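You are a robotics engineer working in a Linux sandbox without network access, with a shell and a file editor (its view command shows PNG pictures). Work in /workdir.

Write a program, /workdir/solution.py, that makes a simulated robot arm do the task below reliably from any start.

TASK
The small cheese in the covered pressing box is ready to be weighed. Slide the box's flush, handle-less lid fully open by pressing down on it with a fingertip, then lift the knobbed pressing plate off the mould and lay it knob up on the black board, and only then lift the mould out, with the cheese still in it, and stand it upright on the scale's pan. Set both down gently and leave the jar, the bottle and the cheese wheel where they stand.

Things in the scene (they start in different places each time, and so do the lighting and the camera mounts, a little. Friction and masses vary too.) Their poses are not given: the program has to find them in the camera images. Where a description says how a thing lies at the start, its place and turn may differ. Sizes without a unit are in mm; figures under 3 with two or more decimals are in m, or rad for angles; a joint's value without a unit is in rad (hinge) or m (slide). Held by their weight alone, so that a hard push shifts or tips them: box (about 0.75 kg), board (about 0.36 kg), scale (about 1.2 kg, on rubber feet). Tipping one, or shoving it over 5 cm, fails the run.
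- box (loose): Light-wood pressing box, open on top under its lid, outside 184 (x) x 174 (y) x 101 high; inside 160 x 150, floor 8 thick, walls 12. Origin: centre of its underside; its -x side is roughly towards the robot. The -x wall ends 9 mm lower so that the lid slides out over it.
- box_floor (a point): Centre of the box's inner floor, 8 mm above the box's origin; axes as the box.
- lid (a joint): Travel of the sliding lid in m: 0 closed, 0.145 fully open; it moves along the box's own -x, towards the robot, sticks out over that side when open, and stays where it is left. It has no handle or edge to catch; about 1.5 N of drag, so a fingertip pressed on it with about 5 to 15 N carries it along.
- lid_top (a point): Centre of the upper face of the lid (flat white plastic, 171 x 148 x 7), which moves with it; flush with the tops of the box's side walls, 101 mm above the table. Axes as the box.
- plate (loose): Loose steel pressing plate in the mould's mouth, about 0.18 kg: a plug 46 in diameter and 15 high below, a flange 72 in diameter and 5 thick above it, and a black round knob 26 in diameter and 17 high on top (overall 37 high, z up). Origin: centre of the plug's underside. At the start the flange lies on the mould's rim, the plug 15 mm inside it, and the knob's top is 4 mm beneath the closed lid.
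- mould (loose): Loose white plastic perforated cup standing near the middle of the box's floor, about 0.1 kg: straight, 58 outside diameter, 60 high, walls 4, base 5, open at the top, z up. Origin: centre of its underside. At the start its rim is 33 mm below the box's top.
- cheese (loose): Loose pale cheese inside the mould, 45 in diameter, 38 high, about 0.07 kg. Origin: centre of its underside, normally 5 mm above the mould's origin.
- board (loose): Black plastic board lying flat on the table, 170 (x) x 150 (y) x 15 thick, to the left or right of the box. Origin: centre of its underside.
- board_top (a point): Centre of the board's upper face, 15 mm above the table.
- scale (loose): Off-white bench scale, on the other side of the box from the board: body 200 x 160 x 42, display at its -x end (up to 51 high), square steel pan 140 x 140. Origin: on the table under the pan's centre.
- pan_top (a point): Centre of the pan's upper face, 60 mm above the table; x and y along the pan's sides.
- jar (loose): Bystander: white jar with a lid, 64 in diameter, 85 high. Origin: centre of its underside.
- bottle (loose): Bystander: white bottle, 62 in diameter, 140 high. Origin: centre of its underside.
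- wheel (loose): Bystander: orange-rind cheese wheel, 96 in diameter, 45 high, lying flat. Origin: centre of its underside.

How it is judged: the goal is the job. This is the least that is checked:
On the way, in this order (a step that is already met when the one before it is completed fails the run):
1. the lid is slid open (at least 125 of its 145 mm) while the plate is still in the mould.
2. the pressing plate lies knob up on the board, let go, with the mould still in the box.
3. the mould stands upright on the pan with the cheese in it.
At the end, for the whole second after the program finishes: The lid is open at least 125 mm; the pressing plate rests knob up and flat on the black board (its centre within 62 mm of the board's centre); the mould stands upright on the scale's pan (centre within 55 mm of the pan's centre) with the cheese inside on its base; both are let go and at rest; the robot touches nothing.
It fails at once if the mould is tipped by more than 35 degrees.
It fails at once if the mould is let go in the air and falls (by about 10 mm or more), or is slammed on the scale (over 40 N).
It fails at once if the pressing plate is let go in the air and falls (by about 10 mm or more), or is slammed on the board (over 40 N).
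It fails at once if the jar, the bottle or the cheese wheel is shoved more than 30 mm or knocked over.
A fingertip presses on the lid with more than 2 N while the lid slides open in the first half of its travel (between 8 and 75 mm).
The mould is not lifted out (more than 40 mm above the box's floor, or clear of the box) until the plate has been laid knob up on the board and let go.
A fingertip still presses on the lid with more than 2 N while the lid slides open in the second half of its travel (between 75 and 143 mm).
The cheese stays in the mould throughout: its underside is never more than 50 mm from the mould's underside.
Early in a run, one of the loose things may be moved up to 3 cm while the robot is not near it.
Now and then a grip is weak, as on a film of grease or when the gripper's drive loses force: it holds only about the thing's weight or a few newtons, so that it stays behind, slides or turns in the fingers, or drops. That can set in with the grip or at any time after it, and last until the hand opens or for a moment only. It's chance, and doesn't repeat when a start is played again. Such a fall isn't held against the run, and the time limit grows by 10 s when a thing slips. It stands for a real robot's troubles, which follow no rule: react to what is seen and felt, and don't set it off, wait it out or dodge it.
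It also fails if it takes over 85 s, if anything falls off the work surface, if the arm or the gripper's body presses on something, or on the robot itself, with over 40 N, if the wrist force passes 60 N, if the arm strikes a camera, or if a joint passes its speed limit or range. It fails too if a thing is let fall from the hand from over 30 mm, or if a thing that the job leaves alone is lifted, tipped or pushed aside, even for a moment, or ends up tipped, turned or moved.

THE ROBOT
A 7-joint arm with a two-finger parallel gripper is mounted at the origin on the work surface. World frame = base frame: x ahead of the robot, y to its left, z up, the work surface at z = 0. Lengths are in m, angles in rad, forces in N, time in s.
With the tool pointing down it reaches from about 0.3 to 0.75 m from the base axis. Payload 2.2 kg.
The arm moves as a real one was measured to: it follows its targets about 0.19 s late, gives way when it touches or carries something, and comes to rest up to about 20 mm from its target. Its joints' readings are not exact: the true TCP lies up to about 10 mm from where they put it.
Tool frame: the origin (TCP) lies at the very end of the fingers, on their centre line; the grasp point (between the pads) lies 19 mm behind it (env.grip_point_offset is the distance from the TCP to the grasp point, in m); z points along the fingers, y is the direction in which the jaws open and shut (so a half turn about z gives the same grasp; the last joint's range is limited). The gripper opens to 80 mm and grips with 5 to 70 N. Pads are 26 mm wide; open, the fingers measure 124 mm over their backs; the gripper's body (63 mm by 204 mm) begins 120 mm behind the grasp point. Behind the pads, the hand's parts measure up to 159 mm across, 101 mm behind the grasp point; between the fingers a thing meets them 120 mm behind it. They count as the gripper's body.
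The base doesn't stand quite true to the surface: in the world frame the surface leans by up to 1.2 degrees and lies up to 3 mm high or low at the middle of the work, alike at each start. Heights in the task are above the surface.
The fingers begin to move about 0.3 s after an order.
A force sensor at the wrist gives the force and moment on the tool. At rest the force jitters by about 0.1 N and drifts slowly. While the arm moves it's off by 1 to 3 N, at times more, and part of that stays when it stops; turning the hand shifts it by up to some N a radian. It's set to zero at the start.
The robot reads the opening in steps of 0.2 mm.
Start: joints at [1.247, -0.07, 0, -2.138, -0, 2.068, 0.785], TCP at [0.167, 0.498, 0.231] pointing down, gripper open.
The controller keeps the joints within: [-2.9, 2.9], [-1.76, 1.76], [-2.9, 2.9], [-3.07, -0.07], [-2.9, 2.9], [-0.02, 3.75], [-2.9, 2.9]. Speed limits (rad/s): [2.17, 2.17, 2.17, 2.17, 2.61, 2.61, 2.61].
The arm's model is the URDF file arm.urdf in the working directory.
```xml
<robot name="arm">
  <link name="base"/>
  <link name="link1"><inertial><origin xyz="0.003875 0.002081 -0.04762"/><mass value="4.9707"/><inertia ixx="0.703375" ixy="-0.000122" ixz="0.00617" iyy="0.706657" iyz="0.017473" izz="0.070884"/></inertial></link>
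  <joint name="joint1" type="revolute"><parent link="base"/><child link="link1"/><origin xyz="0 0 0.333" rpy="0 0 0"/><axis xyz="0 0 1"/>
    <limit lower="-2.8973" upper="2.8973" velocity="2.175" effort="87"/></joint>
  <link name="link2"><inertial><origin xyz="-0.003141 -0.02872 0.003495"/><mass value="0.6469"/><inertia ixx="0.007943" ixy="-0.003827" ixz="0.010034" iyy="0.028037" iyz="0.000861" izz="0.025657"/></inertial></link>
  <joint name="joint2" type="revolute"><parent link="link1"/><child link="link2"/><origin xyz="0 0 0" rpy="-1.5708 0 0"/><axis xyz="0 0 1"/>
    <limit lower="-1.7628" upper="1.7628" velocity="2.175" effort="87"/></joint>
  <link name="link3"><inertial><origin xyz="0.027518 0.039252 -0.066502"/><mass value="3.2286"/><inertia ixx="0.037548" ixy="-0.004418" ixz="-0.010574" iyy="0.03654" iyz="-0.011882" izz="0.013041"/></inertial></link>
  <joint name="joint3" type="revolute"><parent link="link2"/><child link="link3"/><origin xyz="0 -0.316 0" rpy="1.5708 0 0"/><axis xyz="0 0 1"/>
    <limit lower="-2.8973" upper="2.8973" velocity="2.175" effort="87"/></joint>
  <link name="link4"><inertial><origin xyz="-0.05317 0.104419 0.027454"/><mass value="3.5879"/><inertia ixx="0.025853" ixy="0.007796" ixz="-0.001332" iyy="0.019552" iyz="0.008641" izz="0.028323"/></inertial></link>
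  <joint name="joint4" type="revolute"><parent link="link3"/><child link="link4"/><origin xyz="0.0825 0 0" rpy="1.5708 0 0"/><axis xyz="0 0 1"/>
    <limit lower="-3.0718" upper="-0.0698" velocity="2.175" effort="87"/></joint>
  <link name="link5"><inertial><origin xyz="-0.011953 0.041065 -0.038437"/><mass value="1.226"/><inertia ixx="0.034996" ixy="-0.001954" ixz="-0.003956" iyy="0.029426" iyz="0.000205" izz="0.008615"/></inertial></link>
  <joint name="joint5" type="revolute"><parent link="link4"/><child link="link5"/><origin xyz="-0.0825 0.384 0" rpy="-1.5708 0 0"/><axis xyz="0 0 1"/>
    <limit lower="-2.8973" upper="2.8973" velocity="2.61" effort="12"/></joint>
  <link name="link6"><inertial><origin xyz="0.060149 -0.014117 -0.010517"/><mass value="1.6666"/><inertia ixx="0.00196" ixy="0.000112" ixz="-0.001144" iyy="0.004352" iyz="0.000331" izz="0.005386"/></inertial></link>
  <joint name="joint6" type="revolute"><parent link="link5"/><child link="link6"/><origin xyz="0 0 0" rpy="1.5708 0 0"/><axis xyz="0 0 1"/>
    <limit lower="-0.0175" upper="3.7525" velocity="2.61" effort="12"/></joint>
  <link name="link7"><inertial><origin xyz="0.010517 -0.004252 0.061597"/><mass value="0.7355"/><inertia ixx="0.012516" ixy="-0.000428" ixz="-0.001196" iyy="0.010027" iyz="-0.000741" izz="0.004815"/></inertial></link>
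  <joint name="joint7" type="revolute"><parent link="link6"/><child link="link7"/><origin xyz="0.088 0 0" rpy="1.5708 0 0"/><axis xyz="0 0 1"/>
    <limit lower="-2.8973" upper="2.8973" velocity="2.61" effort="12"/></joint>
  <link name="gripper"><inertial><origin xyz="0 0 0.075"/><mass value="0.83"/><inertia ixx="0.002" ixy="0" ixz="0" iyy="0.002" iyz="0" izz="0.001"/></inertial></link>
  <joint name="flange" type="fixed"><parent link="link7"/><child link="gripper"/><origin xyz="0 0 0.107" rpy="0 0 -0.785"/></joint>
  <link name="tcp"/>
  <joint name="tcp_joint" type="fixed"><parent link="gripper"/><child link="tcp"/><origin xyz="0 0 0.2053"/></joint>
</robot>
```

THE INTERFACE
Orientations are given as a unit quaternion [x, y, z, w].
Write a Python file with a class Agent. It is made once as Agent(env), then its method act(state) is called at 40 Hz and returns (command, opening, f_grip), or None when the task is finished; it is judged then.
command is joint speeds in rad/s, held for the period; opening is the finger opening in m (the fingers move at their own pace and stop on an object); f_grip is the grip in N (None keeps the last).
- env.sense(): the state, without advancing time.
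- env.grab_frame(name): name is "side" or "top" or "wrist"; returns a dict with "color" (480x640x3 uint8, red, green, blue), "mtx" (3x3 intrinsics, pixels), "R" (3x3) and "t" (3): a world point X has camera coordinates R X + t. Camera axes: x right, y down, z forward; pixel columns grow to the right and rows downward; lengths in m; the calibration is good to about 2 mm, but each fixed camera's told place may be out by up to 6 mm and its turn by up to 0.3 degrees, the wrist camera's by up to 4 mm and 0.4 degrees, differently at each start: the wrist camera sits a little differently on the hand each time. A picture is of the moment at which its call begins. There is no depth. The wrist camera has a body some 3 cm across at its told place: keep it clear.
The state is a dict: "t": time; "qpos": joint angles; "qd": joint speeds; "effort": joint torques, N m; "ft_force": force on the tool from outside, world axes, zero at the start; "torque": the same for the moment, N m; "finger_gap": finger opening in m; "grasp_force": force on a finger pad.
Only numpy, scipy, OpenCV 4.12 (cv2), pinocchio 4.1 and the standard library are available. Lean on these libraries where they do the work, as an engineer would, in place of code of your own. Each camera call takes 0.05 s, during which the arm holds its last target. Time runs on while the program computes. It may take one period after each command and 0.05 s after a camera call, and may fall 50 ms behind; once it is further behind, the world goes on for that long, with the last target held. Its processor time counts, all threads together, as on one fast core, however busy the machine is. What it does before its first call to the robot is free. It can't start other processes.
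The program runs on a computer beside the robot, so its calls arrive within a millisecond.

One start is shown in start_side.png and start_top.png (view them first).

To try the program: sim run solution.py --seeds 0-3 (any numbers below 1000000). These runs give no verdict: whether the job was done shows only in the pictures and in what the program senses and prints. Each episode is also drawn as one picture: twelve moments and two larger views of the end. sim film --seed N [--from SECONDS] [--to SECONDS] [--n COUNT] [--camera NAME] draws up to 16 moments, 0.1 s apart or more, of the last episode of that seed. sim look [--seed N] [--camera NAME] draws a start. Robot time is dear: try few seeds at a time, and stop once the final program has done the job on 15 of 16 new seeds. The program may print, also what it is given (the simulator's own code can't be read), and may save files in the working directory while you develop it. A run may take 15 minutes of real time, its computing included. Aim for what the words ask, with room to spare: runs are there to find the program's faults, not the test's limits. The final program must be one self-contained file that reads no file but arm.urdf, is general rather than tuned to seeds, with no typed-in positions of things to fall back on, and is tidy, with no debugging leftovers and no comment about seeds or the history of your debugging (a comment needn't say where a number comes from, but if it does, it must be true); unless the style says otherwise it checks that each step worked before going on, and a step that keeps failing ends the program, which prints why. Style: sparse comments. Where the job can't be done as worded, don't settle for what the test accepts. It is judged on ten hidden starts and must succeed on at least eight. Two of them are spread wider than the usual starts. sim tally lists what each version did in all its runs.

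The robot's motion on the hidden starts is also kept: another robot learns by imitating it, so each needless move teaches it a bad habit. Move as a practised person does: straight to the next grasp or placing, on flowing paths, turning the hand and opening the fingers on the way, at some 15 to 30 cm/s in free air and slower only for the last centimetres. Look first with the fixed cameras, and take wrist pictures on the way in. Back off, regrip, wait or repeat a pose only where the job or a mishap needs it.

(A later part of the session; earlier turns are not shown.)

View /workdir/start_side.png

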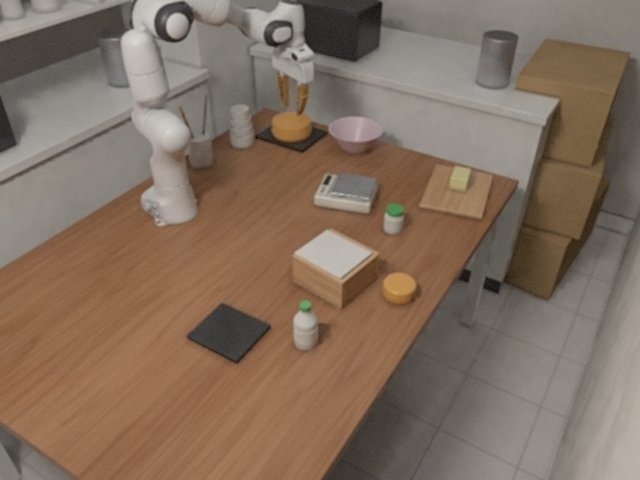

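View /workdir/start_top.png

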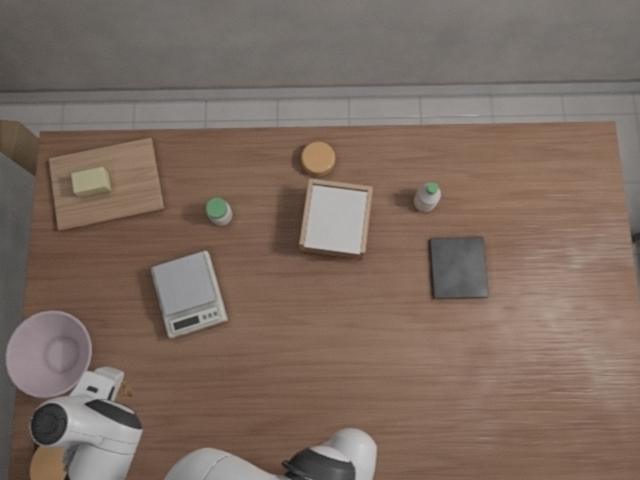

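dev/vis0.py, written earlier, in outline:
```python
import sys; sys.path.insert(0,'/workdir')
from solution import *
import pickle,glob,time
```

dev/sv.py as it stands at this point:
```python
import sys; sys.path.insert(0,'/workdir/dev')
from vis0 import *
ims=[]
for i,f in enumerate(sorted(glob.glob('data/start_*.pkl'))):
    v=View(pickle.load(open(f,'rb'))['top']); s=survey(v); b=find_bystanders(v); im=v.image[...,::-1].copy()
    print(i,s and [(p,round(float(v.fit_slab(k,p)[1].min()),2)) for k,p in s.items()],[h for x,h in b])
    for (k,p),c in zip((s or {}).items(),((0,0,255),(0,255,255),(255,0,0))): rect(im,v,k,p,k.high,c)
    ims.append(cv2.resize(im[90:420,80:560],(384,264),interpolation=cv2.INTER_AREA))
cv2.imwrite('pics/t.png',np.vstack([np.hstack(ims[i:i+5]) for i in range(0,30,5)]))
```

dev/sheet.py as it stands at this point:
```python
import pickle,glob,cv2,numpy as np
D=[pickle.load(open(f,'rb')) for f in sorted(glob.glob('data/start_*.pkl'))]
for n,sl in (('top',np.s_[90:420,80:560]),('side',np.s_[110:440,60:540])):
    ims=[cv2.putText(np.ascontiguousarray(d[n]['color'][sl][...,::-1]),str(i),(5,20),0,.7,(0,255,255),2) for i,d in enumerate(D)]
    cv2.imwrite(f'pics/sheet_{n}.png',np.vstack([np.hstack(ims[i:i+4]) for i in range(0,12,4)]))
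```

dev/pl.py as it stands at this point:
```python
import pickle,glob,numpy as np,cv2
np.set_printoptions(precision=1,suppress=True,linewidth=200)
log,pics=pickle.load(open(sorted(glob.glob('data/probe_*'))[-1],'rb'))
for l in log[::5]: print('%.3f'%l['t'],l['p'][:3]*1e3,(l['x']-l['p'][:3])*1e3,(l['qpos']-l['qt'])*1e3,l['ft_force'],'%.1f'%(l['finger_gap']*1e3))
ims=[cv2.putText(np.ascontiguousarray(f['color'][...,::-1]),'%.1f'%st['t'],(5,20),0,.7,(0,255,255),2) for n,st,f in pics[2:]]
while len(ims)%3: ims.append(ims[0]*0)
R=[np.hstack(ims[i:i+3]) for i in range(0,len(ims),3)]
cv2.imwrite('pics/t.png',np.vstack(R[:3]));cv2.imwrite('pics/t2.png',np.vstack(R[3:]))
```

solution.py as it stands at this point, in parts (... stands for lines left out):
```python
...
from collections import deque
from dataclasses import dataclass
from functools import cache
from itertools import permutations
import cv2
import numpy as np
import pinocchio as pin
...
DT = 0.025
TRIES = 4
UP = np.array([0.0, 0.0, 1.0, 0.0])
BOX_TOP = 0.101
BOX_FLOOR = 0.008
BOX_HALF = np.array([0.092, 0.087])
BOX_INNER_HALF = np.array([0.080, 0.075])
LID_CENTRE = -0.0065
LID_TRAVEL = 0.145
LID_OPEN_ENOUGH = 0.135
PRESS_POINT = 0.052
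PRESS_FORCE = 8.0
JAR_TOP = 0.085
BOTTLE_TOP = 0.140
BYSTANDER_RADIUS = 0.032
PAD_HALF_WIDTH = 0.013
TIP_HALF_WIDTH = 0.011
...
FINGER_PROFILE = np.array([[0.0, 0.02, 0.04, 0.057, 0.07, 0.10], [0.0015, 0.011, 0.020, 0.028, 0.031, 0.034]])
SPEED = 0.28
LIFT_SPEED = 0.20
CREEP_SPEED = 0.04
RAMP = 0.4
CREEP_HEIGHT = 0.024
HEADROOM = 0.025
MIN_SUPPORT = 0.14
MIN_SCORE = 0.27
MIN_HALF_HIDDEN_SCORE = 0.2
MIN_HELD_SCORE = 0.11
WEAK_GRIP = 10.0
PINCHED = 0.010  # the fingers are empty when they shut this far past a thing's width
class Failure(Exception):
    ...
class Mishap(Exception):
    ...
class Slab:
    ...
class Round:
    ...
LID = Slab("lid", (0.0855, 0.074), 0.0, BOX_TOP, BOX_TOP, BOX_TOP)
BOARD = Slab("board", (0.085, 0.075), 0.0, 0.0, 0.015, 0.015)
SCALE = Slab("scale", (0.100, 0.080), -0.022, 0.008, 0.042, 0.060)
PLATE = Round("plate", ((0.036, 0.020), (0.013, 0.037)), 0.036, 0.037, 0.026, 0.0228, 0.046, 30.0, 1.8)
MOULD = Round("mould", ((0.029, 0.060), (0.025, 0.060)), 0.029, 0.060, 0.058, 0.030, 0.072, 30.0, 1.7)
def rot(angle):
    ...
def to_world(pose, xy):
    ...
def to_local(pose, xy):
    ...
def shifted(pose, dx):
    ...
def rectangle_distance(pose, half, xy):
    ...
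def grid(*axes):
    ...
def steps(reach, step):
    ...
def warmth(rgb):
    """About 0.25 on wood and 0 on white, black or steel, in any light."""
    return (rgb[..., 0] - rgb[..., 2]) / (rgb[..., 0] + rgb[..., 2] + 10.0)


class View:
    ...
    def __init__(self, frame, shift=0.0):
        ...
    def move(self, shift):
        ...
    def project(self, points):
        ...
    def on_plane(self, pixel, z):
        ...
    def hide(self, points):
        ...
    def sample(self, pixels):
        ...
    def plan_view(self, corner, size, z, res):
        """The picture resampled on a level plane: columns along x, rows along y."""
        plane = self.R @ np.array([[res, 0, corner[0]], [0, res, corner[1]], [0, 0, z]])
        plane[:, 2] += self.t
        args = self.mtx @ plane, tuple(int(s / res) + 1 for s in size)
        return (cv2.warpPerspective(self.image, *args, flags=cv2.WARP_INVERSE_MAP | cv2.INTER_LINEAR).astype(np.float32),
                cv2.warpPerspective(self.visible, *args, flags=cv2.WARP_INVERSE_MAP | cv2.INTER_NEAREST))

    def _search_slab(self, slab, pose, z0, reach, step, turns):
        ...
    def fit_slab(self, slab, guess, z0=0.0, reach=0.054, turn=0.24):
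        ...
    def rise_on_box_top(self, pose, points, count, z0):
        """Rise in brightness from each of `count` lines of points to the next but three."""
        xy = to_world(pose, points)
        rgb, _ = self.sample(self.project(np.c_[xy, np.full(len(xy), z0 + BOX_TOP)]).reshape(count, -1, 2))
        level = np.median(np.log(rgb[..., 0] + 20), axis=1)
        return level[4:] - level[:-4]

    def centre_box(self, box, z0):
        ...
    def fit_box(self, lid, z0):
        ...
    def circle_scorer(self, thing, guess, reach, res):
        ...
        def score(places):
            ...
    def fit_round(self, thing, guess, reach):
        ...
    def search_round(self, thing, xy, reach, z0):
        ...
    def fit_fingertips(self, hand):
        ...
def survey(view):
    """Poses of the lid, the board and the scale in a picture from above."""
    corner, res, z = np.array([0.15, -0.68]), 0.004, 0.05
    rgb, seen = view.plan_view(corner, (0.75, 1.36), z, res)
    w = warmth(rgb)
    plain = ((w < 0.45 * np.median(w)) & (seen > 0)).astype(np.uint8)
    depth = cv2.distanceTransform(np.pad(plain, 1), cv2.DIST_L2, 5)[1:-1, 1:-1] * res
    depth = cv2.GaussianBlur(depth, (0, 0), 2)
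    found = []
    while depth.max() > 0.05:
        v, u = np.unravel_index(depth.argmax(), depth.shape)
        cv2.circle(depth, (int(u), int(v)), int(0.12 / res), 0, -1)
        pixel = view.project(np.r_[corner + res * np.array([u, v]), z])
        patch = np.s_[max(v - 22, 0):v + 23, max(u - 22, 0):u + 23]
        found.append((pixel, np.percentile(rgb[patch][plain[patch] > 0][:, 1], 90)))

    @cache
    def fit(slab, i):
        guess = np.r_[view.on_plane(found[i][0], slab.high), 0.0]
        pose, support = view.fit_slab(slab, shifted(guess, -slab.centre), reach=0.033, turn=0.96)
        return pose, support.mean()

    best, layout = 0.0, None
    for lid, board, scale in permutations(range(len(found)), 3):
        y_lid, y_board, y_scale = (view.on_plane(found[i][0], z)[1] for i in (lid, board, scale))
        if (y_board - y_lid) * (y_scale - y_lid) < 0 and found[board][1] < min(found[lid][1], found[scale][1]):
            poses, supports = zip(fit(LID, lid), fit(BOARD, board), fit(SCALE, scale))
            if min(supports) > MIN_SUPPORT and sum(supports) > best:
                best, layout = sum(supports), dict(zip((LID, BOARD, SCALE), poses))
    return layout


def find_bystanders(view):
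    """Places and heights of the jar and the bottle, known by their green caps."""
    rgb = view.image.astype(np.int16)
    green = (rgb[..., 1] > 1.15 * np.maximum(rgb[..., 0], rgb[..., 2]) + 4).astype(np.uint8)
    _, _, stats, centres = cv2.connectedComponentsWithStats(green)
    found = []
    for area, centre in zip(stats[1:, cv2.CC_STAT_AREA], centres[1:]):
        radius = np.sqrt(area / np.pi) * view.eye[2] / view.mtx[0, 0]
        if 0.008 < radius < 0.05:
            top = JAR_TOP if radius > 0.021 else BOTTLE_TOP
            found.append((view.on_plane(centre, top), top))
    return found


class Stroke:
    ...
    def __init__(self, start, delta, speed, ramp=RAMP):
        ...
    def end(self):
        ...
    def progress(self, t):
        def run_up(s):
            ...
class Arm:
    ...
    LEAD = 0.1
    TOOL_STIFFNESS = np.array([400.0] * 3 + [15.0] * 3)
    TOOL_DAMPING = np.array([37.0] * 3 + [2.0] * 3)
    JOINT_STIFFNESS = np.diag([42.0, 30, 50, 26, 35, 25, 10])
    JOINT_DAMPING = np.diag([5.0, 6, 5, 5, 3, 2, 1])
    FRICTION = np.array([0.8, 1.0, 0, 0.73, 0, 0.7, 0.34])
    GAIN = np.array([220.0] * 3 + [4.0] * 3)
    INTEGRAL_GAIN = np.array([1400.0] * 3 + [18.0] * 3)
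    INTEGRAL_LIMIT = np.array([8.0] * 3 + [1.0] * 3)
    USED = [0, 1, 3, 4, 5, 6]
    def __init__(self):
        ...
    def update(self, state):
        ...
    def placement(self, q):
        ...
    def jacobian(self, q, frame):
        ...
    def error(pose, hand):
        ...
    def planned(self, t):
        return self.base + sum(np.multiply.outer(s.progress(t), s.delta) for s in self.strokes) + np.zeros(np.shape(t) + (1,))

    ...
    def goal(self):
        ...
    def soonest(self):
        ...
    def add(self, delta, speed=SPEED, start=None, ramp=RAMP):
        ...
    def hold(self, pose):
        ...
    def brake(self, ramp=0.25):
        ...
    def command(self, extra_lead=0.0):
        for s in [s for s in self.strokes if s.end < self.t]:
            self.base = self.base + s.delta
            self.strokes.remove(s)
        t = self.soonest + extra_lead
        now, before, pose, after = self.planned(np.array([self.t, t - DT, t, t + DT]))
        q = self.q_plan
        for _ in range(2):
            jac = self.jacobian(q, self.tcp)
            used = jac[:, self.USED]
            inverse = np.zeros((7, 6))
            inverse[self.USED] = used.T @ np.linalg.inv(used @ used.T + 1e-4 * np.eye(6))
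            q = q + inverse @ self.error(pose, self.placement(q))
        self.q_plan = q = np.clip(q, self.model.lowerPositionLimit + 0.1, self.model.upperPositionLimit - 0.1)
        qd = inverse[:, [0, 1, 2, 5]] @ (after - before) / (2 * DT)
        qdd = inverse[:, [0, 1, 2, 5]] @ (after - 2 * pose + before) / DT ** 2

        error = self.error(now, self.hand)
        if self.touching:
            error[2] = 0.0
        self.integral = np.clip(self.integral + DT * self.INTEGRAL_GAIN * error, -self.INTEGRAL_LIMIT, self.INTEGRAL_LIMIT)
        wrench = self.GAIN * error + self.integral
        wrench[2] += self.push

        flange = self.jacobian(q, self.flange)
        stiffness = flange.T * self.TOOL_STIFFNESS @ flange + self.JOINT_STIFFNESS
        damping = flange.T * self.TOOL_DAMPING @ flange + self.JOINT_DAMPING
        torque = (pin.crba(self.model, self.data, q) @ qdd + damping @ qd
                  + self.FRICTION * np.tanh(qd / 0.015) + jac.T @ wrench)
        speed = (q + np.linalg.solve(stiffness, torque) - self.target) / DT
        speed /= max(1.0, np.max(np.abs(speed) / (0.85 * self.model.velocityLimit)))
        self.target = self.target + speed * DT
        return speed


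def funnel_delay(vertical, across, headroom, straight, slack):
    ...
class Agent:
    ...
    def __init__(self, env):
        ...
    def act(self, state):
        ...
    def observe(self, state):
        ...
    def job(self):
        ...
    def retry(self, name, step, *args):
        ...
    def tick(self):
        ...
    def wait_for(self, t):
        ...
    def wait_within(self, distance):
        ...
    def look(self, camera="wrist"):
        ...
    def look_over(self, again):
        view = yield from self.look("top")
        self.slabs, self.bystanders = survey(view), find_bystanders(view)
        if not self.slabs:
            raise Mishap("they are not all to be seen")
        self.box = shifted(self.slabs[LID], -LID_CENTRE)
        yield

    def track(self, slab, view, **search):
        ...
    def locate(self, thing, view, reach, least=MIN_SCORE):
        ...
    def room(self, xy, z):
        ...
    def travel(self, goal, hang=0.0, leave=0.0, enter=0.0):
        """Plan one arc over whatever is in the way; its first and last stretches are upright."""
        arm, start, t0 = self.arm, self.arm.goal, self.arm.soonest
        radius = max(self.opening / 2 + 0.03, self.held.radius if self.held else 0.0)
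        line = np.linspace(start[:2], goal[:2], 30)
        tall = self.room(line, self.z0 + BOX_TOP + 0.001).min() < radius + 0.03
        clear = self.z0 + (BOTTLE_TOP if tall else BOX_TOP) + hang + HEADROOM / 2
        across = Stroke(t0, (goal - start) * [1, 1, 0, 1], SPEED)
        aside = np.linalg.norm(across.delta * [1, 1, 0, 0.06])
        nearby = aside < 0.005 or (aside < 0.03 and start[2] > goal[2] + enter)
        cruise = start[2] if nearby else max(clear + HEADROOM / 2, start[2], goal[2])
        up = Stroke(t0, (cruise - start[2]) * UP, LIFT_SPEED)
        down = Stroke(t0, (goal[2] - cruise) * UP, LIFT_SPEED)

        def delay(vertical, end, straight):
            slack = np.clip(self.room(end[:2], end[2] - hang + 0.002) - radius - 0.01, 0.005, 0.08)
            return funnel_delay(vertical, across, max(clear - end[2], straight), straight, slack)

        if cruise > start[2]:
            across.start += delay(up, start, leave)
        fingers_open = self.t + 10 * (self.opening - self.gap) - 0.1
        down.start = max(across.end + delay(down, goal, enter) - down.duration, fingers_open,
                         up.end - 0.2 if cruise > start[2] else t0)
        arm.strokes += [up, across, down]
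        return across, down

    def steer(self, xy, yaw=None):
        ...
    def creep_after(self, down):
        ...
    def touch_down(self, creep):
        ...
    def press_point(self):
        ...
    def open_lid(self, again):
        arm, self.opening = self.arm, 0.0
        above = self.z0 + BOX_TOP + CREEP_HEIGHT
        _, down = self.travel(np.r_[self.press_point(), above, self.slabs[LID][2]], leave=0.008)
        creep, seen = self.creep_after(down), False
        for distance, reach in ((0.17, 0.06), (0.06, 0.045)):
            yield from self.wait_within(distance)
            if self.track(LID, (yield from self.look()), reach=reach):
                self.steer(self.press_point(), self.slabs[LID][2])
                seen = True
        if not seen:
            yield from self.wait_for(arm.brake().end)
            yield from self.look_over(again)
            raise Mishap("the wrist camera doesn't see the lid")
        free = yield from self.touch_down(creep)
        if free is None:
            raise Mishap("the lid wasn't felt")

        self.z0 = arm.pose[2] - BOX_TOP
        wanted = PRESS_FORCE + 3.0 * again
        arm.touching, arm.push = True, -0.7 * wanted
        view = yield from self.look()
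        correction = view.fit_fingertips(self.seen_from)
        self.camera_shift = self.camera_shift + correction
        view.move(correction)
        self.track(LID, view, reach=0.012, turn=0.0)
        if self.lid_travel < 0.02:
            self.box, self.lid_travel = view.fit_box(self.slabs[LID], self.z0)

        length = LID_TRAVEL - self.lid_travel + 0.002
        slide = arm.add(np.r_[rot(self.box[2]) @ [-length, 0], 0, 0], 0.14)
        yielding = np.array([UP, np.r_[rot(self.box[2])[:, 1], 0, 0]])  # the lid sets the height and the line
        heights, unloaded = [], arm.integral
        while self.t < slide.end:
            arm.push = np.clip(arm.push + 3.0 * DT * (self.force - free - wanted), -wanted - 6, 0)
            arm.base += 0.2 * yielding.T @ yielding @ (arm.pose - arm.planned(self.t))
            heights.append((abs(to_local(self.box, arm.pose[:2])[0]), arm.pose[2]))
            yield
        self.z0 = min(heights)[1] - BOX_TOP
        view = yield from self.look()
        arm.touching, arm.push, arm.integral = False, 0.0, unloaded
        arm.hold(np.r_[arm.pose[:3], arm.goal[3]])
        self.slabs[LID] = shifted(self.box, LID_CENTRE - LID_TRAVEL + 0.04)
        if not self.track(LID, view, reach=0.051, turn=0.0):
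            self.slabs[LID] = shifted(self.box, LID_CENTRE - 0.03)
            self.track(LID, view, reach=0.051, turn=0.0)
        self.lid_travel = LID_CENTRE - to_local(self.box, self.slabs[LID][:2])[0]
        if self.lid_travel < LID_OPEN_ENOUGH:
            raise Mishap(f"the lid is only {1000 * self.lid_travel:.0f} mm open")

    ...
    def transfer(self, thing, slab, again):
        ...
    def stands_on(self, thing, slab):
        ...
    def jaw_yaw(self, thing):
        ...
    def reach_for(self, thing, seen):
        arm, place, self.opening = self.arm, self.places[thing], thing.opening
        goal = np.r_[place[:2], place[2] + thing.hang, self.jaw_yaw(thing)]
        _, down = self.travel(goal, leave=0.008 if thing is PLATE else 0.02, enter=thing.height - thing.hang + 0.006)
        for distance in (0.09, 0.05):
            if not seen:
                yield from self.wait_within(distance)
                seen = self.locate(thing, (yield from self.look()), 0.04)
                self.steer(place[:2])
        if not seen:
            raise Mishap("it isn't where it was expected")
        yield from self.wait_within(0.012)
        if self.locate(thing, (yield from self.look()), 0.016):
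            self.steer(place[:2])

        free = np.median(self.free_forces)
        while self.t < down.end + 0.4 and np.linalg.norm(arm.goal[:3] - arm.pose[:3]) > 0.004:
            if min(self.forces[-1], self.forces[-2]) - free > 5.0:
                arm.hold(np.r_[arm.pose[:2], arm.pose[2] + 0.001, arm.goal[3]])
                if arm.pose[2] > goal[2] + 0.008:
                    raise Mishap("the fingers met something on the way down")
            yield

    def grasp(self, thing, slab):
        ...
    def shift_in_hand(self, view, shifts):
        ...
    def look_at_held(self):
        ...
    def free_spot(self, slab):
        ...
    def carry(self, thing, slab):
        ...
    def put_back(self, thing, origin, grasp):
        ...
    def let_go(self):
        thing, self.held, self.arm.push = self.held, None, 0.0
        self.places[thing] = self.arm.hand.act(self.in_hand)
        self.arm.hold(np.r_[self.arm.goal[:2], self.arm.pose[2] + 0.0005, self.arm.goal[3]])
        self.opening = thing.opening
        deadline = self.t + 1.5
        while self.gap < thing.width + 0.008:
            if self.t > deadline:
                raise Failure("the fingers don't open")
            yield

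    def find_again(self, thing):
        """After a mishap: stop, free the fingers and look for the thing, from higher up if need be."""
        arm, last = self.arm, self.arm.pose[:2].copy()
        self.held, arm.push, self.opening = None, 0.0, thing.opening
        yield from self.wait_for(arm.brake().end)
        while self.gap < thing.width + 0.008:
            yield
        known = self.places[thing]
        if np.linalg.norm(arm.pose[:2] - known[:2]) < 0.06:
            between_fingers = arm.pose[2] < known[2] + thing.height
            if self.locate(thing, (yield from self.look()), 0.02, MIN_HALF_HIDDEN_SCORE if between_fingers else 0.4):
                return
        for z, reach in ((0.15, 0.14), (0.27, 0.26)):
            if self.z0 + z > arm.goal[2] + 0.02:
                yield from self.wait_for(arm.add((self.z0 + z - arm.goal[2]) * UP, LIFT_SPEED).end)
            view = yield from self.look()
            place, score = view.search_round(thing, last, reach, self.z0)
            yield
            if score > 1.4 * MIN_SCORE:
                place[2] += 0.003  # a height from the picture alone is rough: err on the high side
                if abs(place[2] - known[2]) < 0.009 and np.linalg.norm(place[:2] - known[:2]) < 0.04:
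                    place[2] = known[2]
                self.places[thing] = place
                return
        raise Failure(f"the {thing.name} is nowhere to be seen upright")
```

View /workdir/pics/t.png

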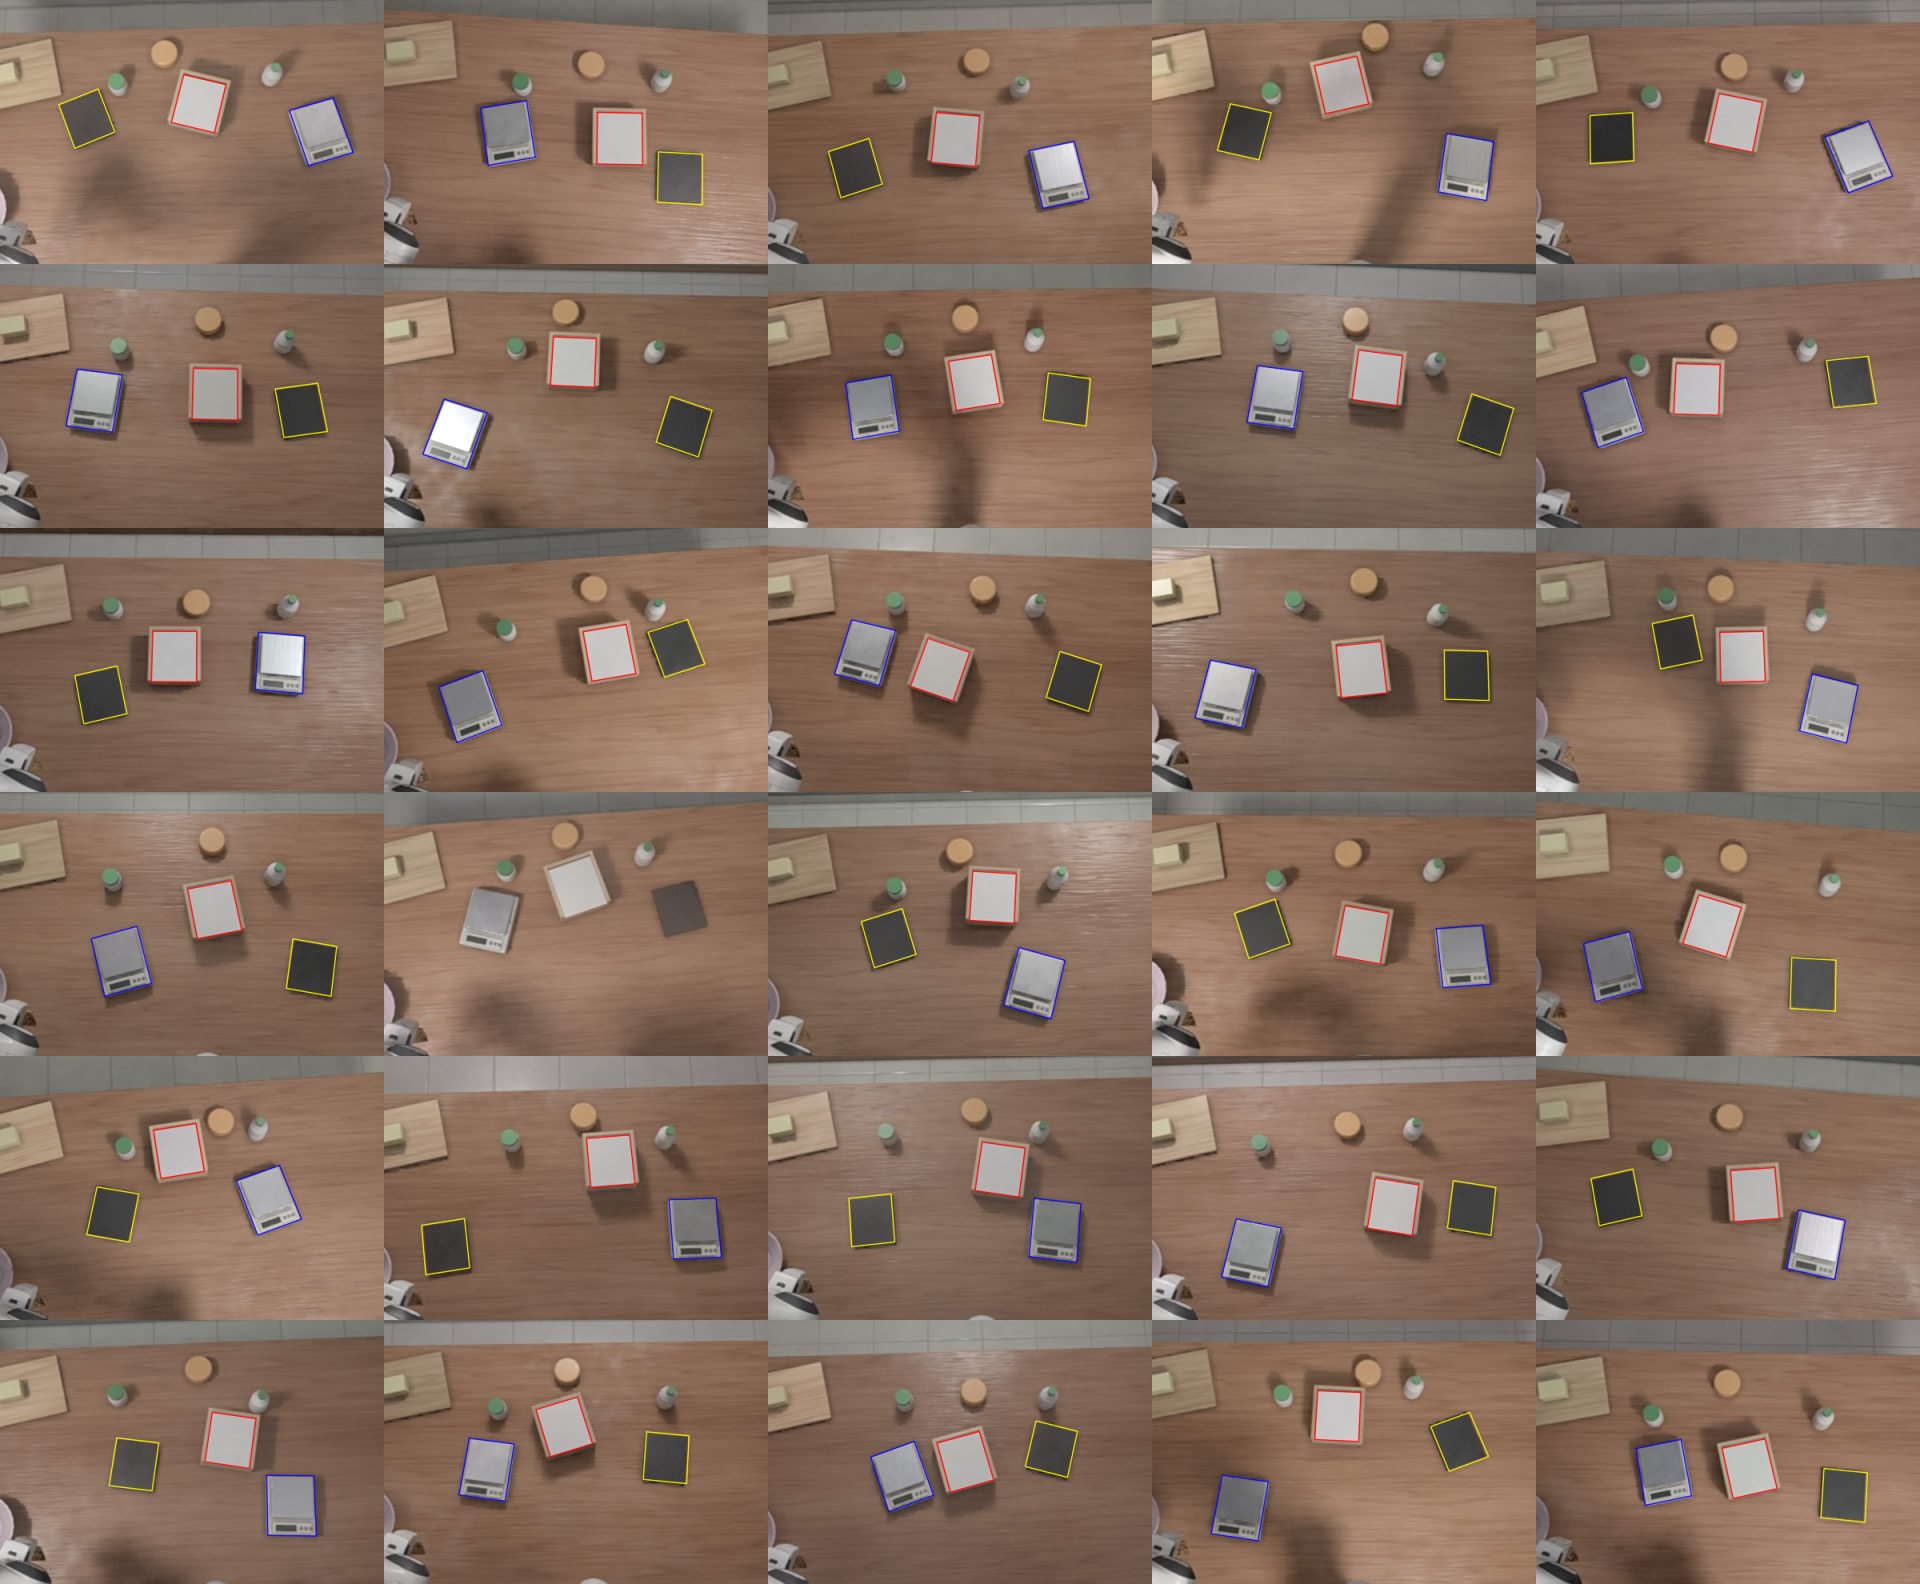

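```bash
cd /workdir; cat > dev/sv2.py <<'E'
import sys; sys.path.insert(0,'/workdir/dev')
from vis0 import *
for i,f in enumerate(sorted(glob.glob('data/start_*.pkl'))):
    v=View(pickle.load(open(f,'rb'))['top']); s=survey(v)
    rgb,_=v.plan_view((.15,-.68),(.75,1.36),.05,.004); w=warmth(rgb)
    if s is None:
        s={LID:np.r_[v.on_plane((80+193*1.25,90+93*1.25),.1),0],BOARD:np.r_[v.on_plane((80+296*1.25,90+116*1.25),.01),0],SCALE:np.r_[v.on_plane((80+106*1.25,90+122*1.25),.05),0]}
        cv2.imwrite('pics/t.png',np.hstack([rgb[...,::-1],np.dstack([w*700+40]*3)]).clip(0,255).repeat(3,0).repeat(3,1))
    c=[v.plan_view(p[:2]-.04,(.08,.08),k.high,.004)[0] for k,p in s.items()]
    im=v.image.astype(np.int16); g=(im[...,1]>1.08*np.maximum(im[...,0],im[...,2])+3).astype(np.uint8)
    _,_,st,ce=cv2.connectedComponentsWithStats(g); r=np.sqrt(st[1:,4]/np.pi)*v.eye[2]/v.mtx[0,0]
    print(i,'%.3f'%np.median(w),np.array([np.median(warmth(x)) for x in c]),[int(np.median(x[...,1])) for x in c],int(np.median(rgb[...,1])),np.sort(r[r>.006]))
E
python3 dev/sv2.py
```

View /workdir/pics/t.png

```text
0 0.194 [0.012 0.052 0.008] [202, 80, 173] 115 [0.015 0.028]
1 0.208 [0.005 0.01  0.   ] [194, 91, 134] 114 [0.014 0.028]
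2 0.222 [ 0.011  0.039 -0.007] [178, 58, 207] 106 [0.012 0.026]
3 0.215 [0.02  0.016 0.01 ] [168, 57, 155] 111 [0.015 0.029]
4 0.210 [ 0.008  0.01  -0.005] [189, 44, 187] 110 [0.014 0.027]
5 0.208 [ 0.015  0.008 -0.006] [165, 55, 178] 99 [0.015 0.026]
6 0.212 [0.008 0.    0.   ] [192, 58, 255] 102 [0.015 0.027]
7 0.235 [ 0.008  0.007 -0.017] [195, 71, 139] 104 [0.015 0.028]
8 0.176 [-0.003  0.    -0.014] [188, 52, 179] 100 [0.015 0.026]
9 0.186 [ 0.     0.    -0.022] [193, 73, 134] 108 [0.014 0.029]
10 0.188 [ 0.003  0.    -0.016] [183, 57, 222] 107 [0.014 0.027]
11 0.226 [ 0.01   0.007 -0.008] [198, 70, 123] 116 [0.014 0.027]
12 0.228 [0.019 0.008 0.   ] [180, 58, 153] 97 [0.014 0.027]
13 0.196 [0.008 0.009 0.005] [185, 54, 194] 101 [0.015 0.028]
14 0.199 [ 0.003  0.035 -0.009] [192, 50, 164] 115 [0.014 0.027]
15 0.207 [ 0.008  0.009 -0.003] [181, 52, 136] 103 [0.015 0.028]
16 0.206 [0.015 0.08  0.   ] [191, 76, 148] 114 [0.013 0.026]
17 0.189 [ 0.01   0.007 -0.003] [194, 67, 170] 107 [0.015 0.029]
18 0.232 [ 0.016  0.013 -0.003] [184, 74, 139] 101 [0.016 0.028]
19 0.224 [ 0.     0.    -0.017] [201, 83, 113] 107 [0.015 0.029]
20 0.203 [ 0.008  0.007 -0.003] [187, 64, 174] 114 [0.014 0.028]
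21 0.221 [0.013 0.042 0.008] [185, 54, 118] 96 [0.015 0.026]
22 0.181 [0.008 0.023 0.   ] [177, 75, 121] 103 [0.013 0.021]
23 0.200 [ 0.01   0.007 -0.006] [189, 65, 151] 109 [0.014 0.025]
24 0.202 [ 0.011  0.009 -0.005] [182, 52, 213] 104 [0.015 0.028]
25 0.198 [ 0.008  0.036 -0.006] [182, 76, 148] 102 [0.014 0.026]
26 0.222 [ 0.013  0.013 -0.003] [181, 67, 164] 101 [0.013 0.027]
27 0.192 [ 0.008  0.028 -0.012] [178, 65, 159] 95 [0.014 0.026]
28 0.230 [ 0.005  0.007 -0.009] [198, 65, 104] 111 [0.015 0.029]
29 0.218 [ 0.008  0.    -0.02 ] [196, 77, 121] 110 [0.015 0.028]
[ WARN:0@0.710] global loadsave.cpp:1063 imwrite_ Unsupported depth image for selected encoder is fallbacked to CV_8U.
```

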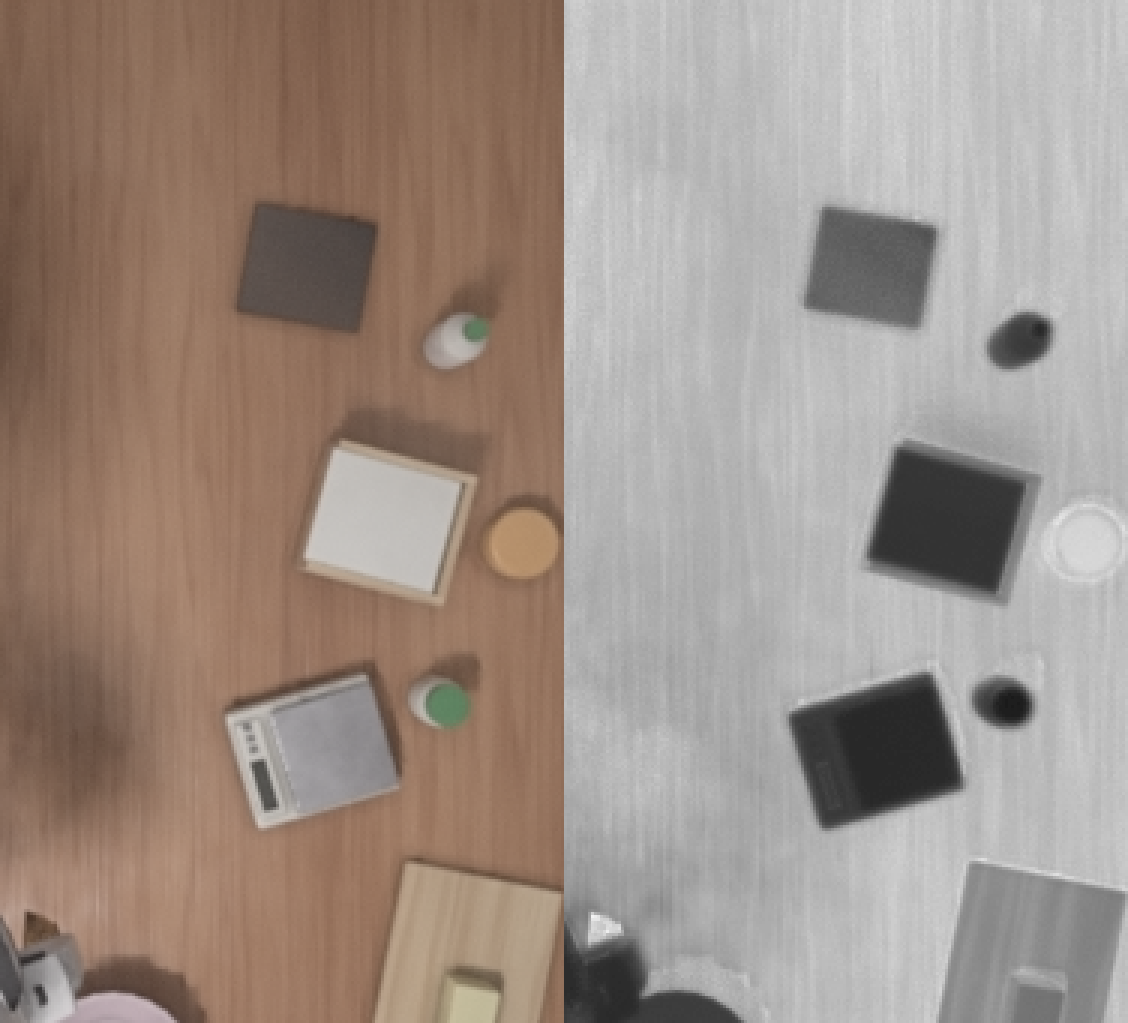

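```bash
cd /workdir; python3 - <<'E'
exec(open('dev/ed.py').read())
a=s.index("    w = warmth(rgb)\n    plain"); b=s.index("    @cache")
s=s[:a]+'''    w = cv2.GaussianBlur(warmth(rgb), (0, 0), 1.2)
    found = []  # (pixel, brightness) of each broad patch with less colour than the table
    for share in (0.3, 0.45, 0.6, 0.75):
        plain = ((w < share * np.median(w)) & (seen > 0)).astype(np.uint8)
        depth = cv2.distanceTransform(np.pad(plain, 1), cv2.DIST_L2, 5)[1:-1, 1:-1] * res
        depth = cv2.GaussianBlur(depth, (0, 0), 2)
        while depth.max() > 0.055:
            v, u = np.unravel_index(depth.argmax(), depth.shape)
            cv2.circle(depth, (int(u), int(v)), int(0.12 / res), 0, -1)
            xy = corner + res * np.array([u, v])
            if all(np.linalg.norm(view.on_plane(pixel, z) - xy) > 0.08 for pixel, _ in found):
                patch = np.s_[max(v - 22, 0):v + 23, max(u - 22, 0):u + 23]
                found.append((view.project(np.r_[xy, z]), np.percentile(rgb[patch][plain[patch] > 0][:, 1], 90)))

'''+s[b:]
rep("1.15 * np.maximum(rgb[..., 0], rgb[..., 2]) + 4","1.08 * np.maximum(rgb[..., 0], rgb[..., 2]) + 3")
rep("if 0.008 < radius < 0.05","if 0.006 < radius < 0.05")
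rep("radius > 0.021","radius > 0.02")
rep('''        tall = self.room(line, self.z0 + BOX_TOP + 0.001).min() < radius + 0.03
''','''        bottle_seen = any(top == BOTTLE_TOP for _, top in self.bystanders)
        tall = not bottle_seen or self.room(line, self.z0 + BOX_TOP + 0.001).min() < radius + 0.03
''')
rep("About 0.25 on wood and 0 on white, black or steel, in any light.","About 0.2 on wood and near 0 on white, black or steel, in light or shade.")
rep('''        """Rise in brightness from each of `count` lines of points to the next but three."""''','''        """Brightness gradient across `count` parallel lines of points at the height of the box's top."""''')
rep('''        return (cv2.warpPerspective(self.image, *args, flags=cv2.WARP_INVERSE_MAP | cv2.INTER_LINEAR).astype(np.float32),
                cv2.warpPerspective(self.visible, *args, flags=cv2.WARP_INVERSE_MAP | cv2.INTER_NEAREST))
''','''        rgb = cv2.warpPerspective(self.image, *args, flags=cv2.WARP_INVERSE_MAP | cv2.INTER_LINEAR)
        seen = cv2.warpPerspective(self.visible, *args, flags=cv2.WARP_INVERSE_MAP | cv2.INTER_NEAREST)
        return rgb.astype(np.float32), seen
''')
rep('''        return self.base + sum(np.multiply.outer(s.progress(t), s.delta) for s in self.strokes) + np.zeros(np.shape(t) + (1,))
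''','''        base = np.broadcast_to(self.base, np.shape(t) + (4,))
        return base + sum(np.multiply.outer(s.progress(t), s.delta) for s in self.strokes)
''')
rep('''        self.integral = np.clip(self.integral + DT * self.INTEGRAL_GAIN * error, -self.INTEGRAL_LIMIT, self.INTEGRAL_LIMIT)
''','''        self.integral = np.clip(self.integral + DT * self.INTEGRAL_GAIN * error,
                                -self.INTEGRAL_LIMIT, self.INTEGRAL_LIMIT)
''')
rep('''        _, down = self.travel(goal, leave=0.008 if thing is PLATE else 0.02, enter=thing.height - thing.hang + 0.006)
''','''        depth = thing.height - thing.hang
        _, down = self.travel(goal, leave=0.008 if self.gap < PINCHED else 0.02, enter=depth + 0.006)
''')
rep('''        if not self.slabs:
            raise''','''        if not slabs:
            raise''')
rep("        self.slabs, self.bystanders = survey(view), find_bystanders(view)\n","        slabs = survey(view)\n")
rep("        self.box = shifted(self.slabs[LID], -LID_CENTRE)\n","        self.slabs, self.bystanders = slabs, find_bystanders(view)\n        self.box = shifted(slabs[LID], self.lid_travel - LID_CENTRE)\n")
rep('''            self.slabs[LID] = shifted(self.box, LID_CENTRE - 0.03)
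            self.track(LID, view, reach=0.051, turn=0.0)
''','''            self.slabs[LID] = shifted(self.box, LID_CENTRE - 0.03)
            if not self.track(LID, view, reach=0.051, turn=0.0):
                self.slabs[LID] = shifted(self.box, LID_CENTRE - LID_TRAVEL)
                self.lid_travel = LID_TRAVEL
                raise Mishap("the lid's edge isn't seen")
''')
rep('''        while self.gap < thing.width + 0.008:
            yield
        known''','''        yield from self.open_around(thing)
        known''')
rep('''        self.opening = thing.opening
        deadline = self.t + 1.5
''','''        yield from self.open_around(thing)

    def open_around(self, thing):
        self.opening, deadline = thing.opening, self.t + 2.0
''')
save()
E
cat > dev/sv3.py <<'E'
import sys; sys.path.insert(0,'/workdir/dev')
from vis0 import *
bad=0;T=[]
for i,f in enumerate(sorted(glob.glob('data/start_*.pkl'))):
    fr=pickle.load(open(f,'rb'))['top']; t=time.process_time(); s0=survey(View(fr)); T.append(time.process_time()-t)
    if i==16 or s0 is None: print(i,s0.values(),[View(fr).fit_slab(k,p)[1] for k,p in s0.items()])
    for g,o in (((1.06,1,.94),0),((.94,1,1.06),0),((.6,.6,.6),0),((1.25,1.25,1.25),0),((.8,.8,.8),35)):
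        v=View(dict(fr,color=np.clip(fr['color']*np.array(g)+o,0,255).astype(np.uint8))); s=survey(v)
        e=1 if s is None else max(np.linalg.norm(s[k][:2]-s0[k][:2]) for k in s)
        b=[h for _,h in find_bystanders(v)]
        if e>.012 or .14 not in b: bad+=1; print(i,g,o,e,b)
print('bad',bad,'of 150; time',max(T))
E
python3 dev/sv3.py; python3 dev/sv.py | grep -c None; awk 'length>120' solution.py
```

```text
0 (0.94, 1, 1.06) 0 0.017164670190170428 [0.14, 0.085]
1 (0.94, 1, 1.06) 0 0.01724250673391425 [0.14, 0.085]
2 (0.94, 1, 1.06) 0 0.014907149926072916 [0.085, 0.14]
3 (0.94, 1, 1.06) 0 0.013630199198317731 [0.14, 0.085]
4 (0.94, 1, 1.06) 0 0.0138340502027965 [0.14, 0.085]
5 (0.94, 1, 1.06) 0 0.01358307770720613 [0.14, 0.085]
6 (0.94, 1, 1.06) 0 0.015309611343524428 [0.085, 0.14]
7 (0.94, 1, 1.06) 0 0.02016360521801977 [0.14, 0.085]
8 (0.94, 1, 1.06) 0 0.015112053275780728 [0.085, 0.14]
9 (0.94, 1, 1.06) 0 0.016699780887131647 [0.14, 0.085]
10 (0.94, 1, 1.06) 0 0.014453979086069088 [0.14, 0.085]
11 (0.94, 1, 1.06) 0 0.017536871449621017 [0.14, 0.085]
12 (0.94, 1, 1.06) 0 0.014929258362393937 [0.085, 0.14]
13 (0.94, 1, 1.06) 0 0.014570185636669267 [0.085, 0.14]
14 (0.94, 1, 1.06) 0 0.016810378106526795 [0.085, 0.14]
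15 (0.94, 1, 1.06) 0 0.01420105182770757 [0.14, 0.085]
16 dict_values([array([0.645, 0.012, 0.255]), array([ 0.56 , -0.331,  0.175]), array([ 0.589,  0.317, -0.29 ])]) [array([0.416, 0.274], dtype=float32), array([0.216, 0.226], dtype=float32), array([0.545, 0.549], dtype=float32)]
16 (1.06, 1, 0.94) 0 1 [0.14, 0.085]
16 (0.94, 1, 1.06) 0 0.017093197314920597 [0.14, 0.085]
17 (0.94, 1, 1.06) 0 0.015047688959024502 [0.14, 0.085]
18 (0.94, 1, 1.06) 0 0.01563886226140508 [0.14, 0.085]
19 (0.94, 1, 1.06) 0 0.022340981331179125 [0.085, 0.14]
20 (0.94, 1, 1.06) 0 0.02343074902771994 [0.14, 0.085]
21 (0.94, 1, 1.06) 0 0.014247685504746326 [0.14, 0.085]
22 (0.94, 1, 1.06) 0 0.013524918176432468 [0.14]
23 (0.94, 1, 1.06) 0 0.01522523978186706 [0.14, 0.085]
24 (0.94, 1, 1.06) 0 0.015341119560695941 [0.14, 0.085]
25 (0.94, 1, 1.06) 0 0.01527834033611903 [0.085, 0.14]
26 (0.94, 1, 1.06) 0 0.013759751771278354 [0.14, 0.085]
27 (0.94, 1, 1.06) 0 0.014015993226972143 [0.14, 0.085]
28 (1.06, 1, 0.94) 0 0.01386990198624711 [0.14, 0.085]
28 (0.94, 1, 1.06) 0 0.02329825697136878 [0.14, 0.085]
29 (0.94, 1, 1.06) 0 0.025806975801127924 [0.085, 0.14]
bad 32 of 150; time 0.08105985500000001
0
```

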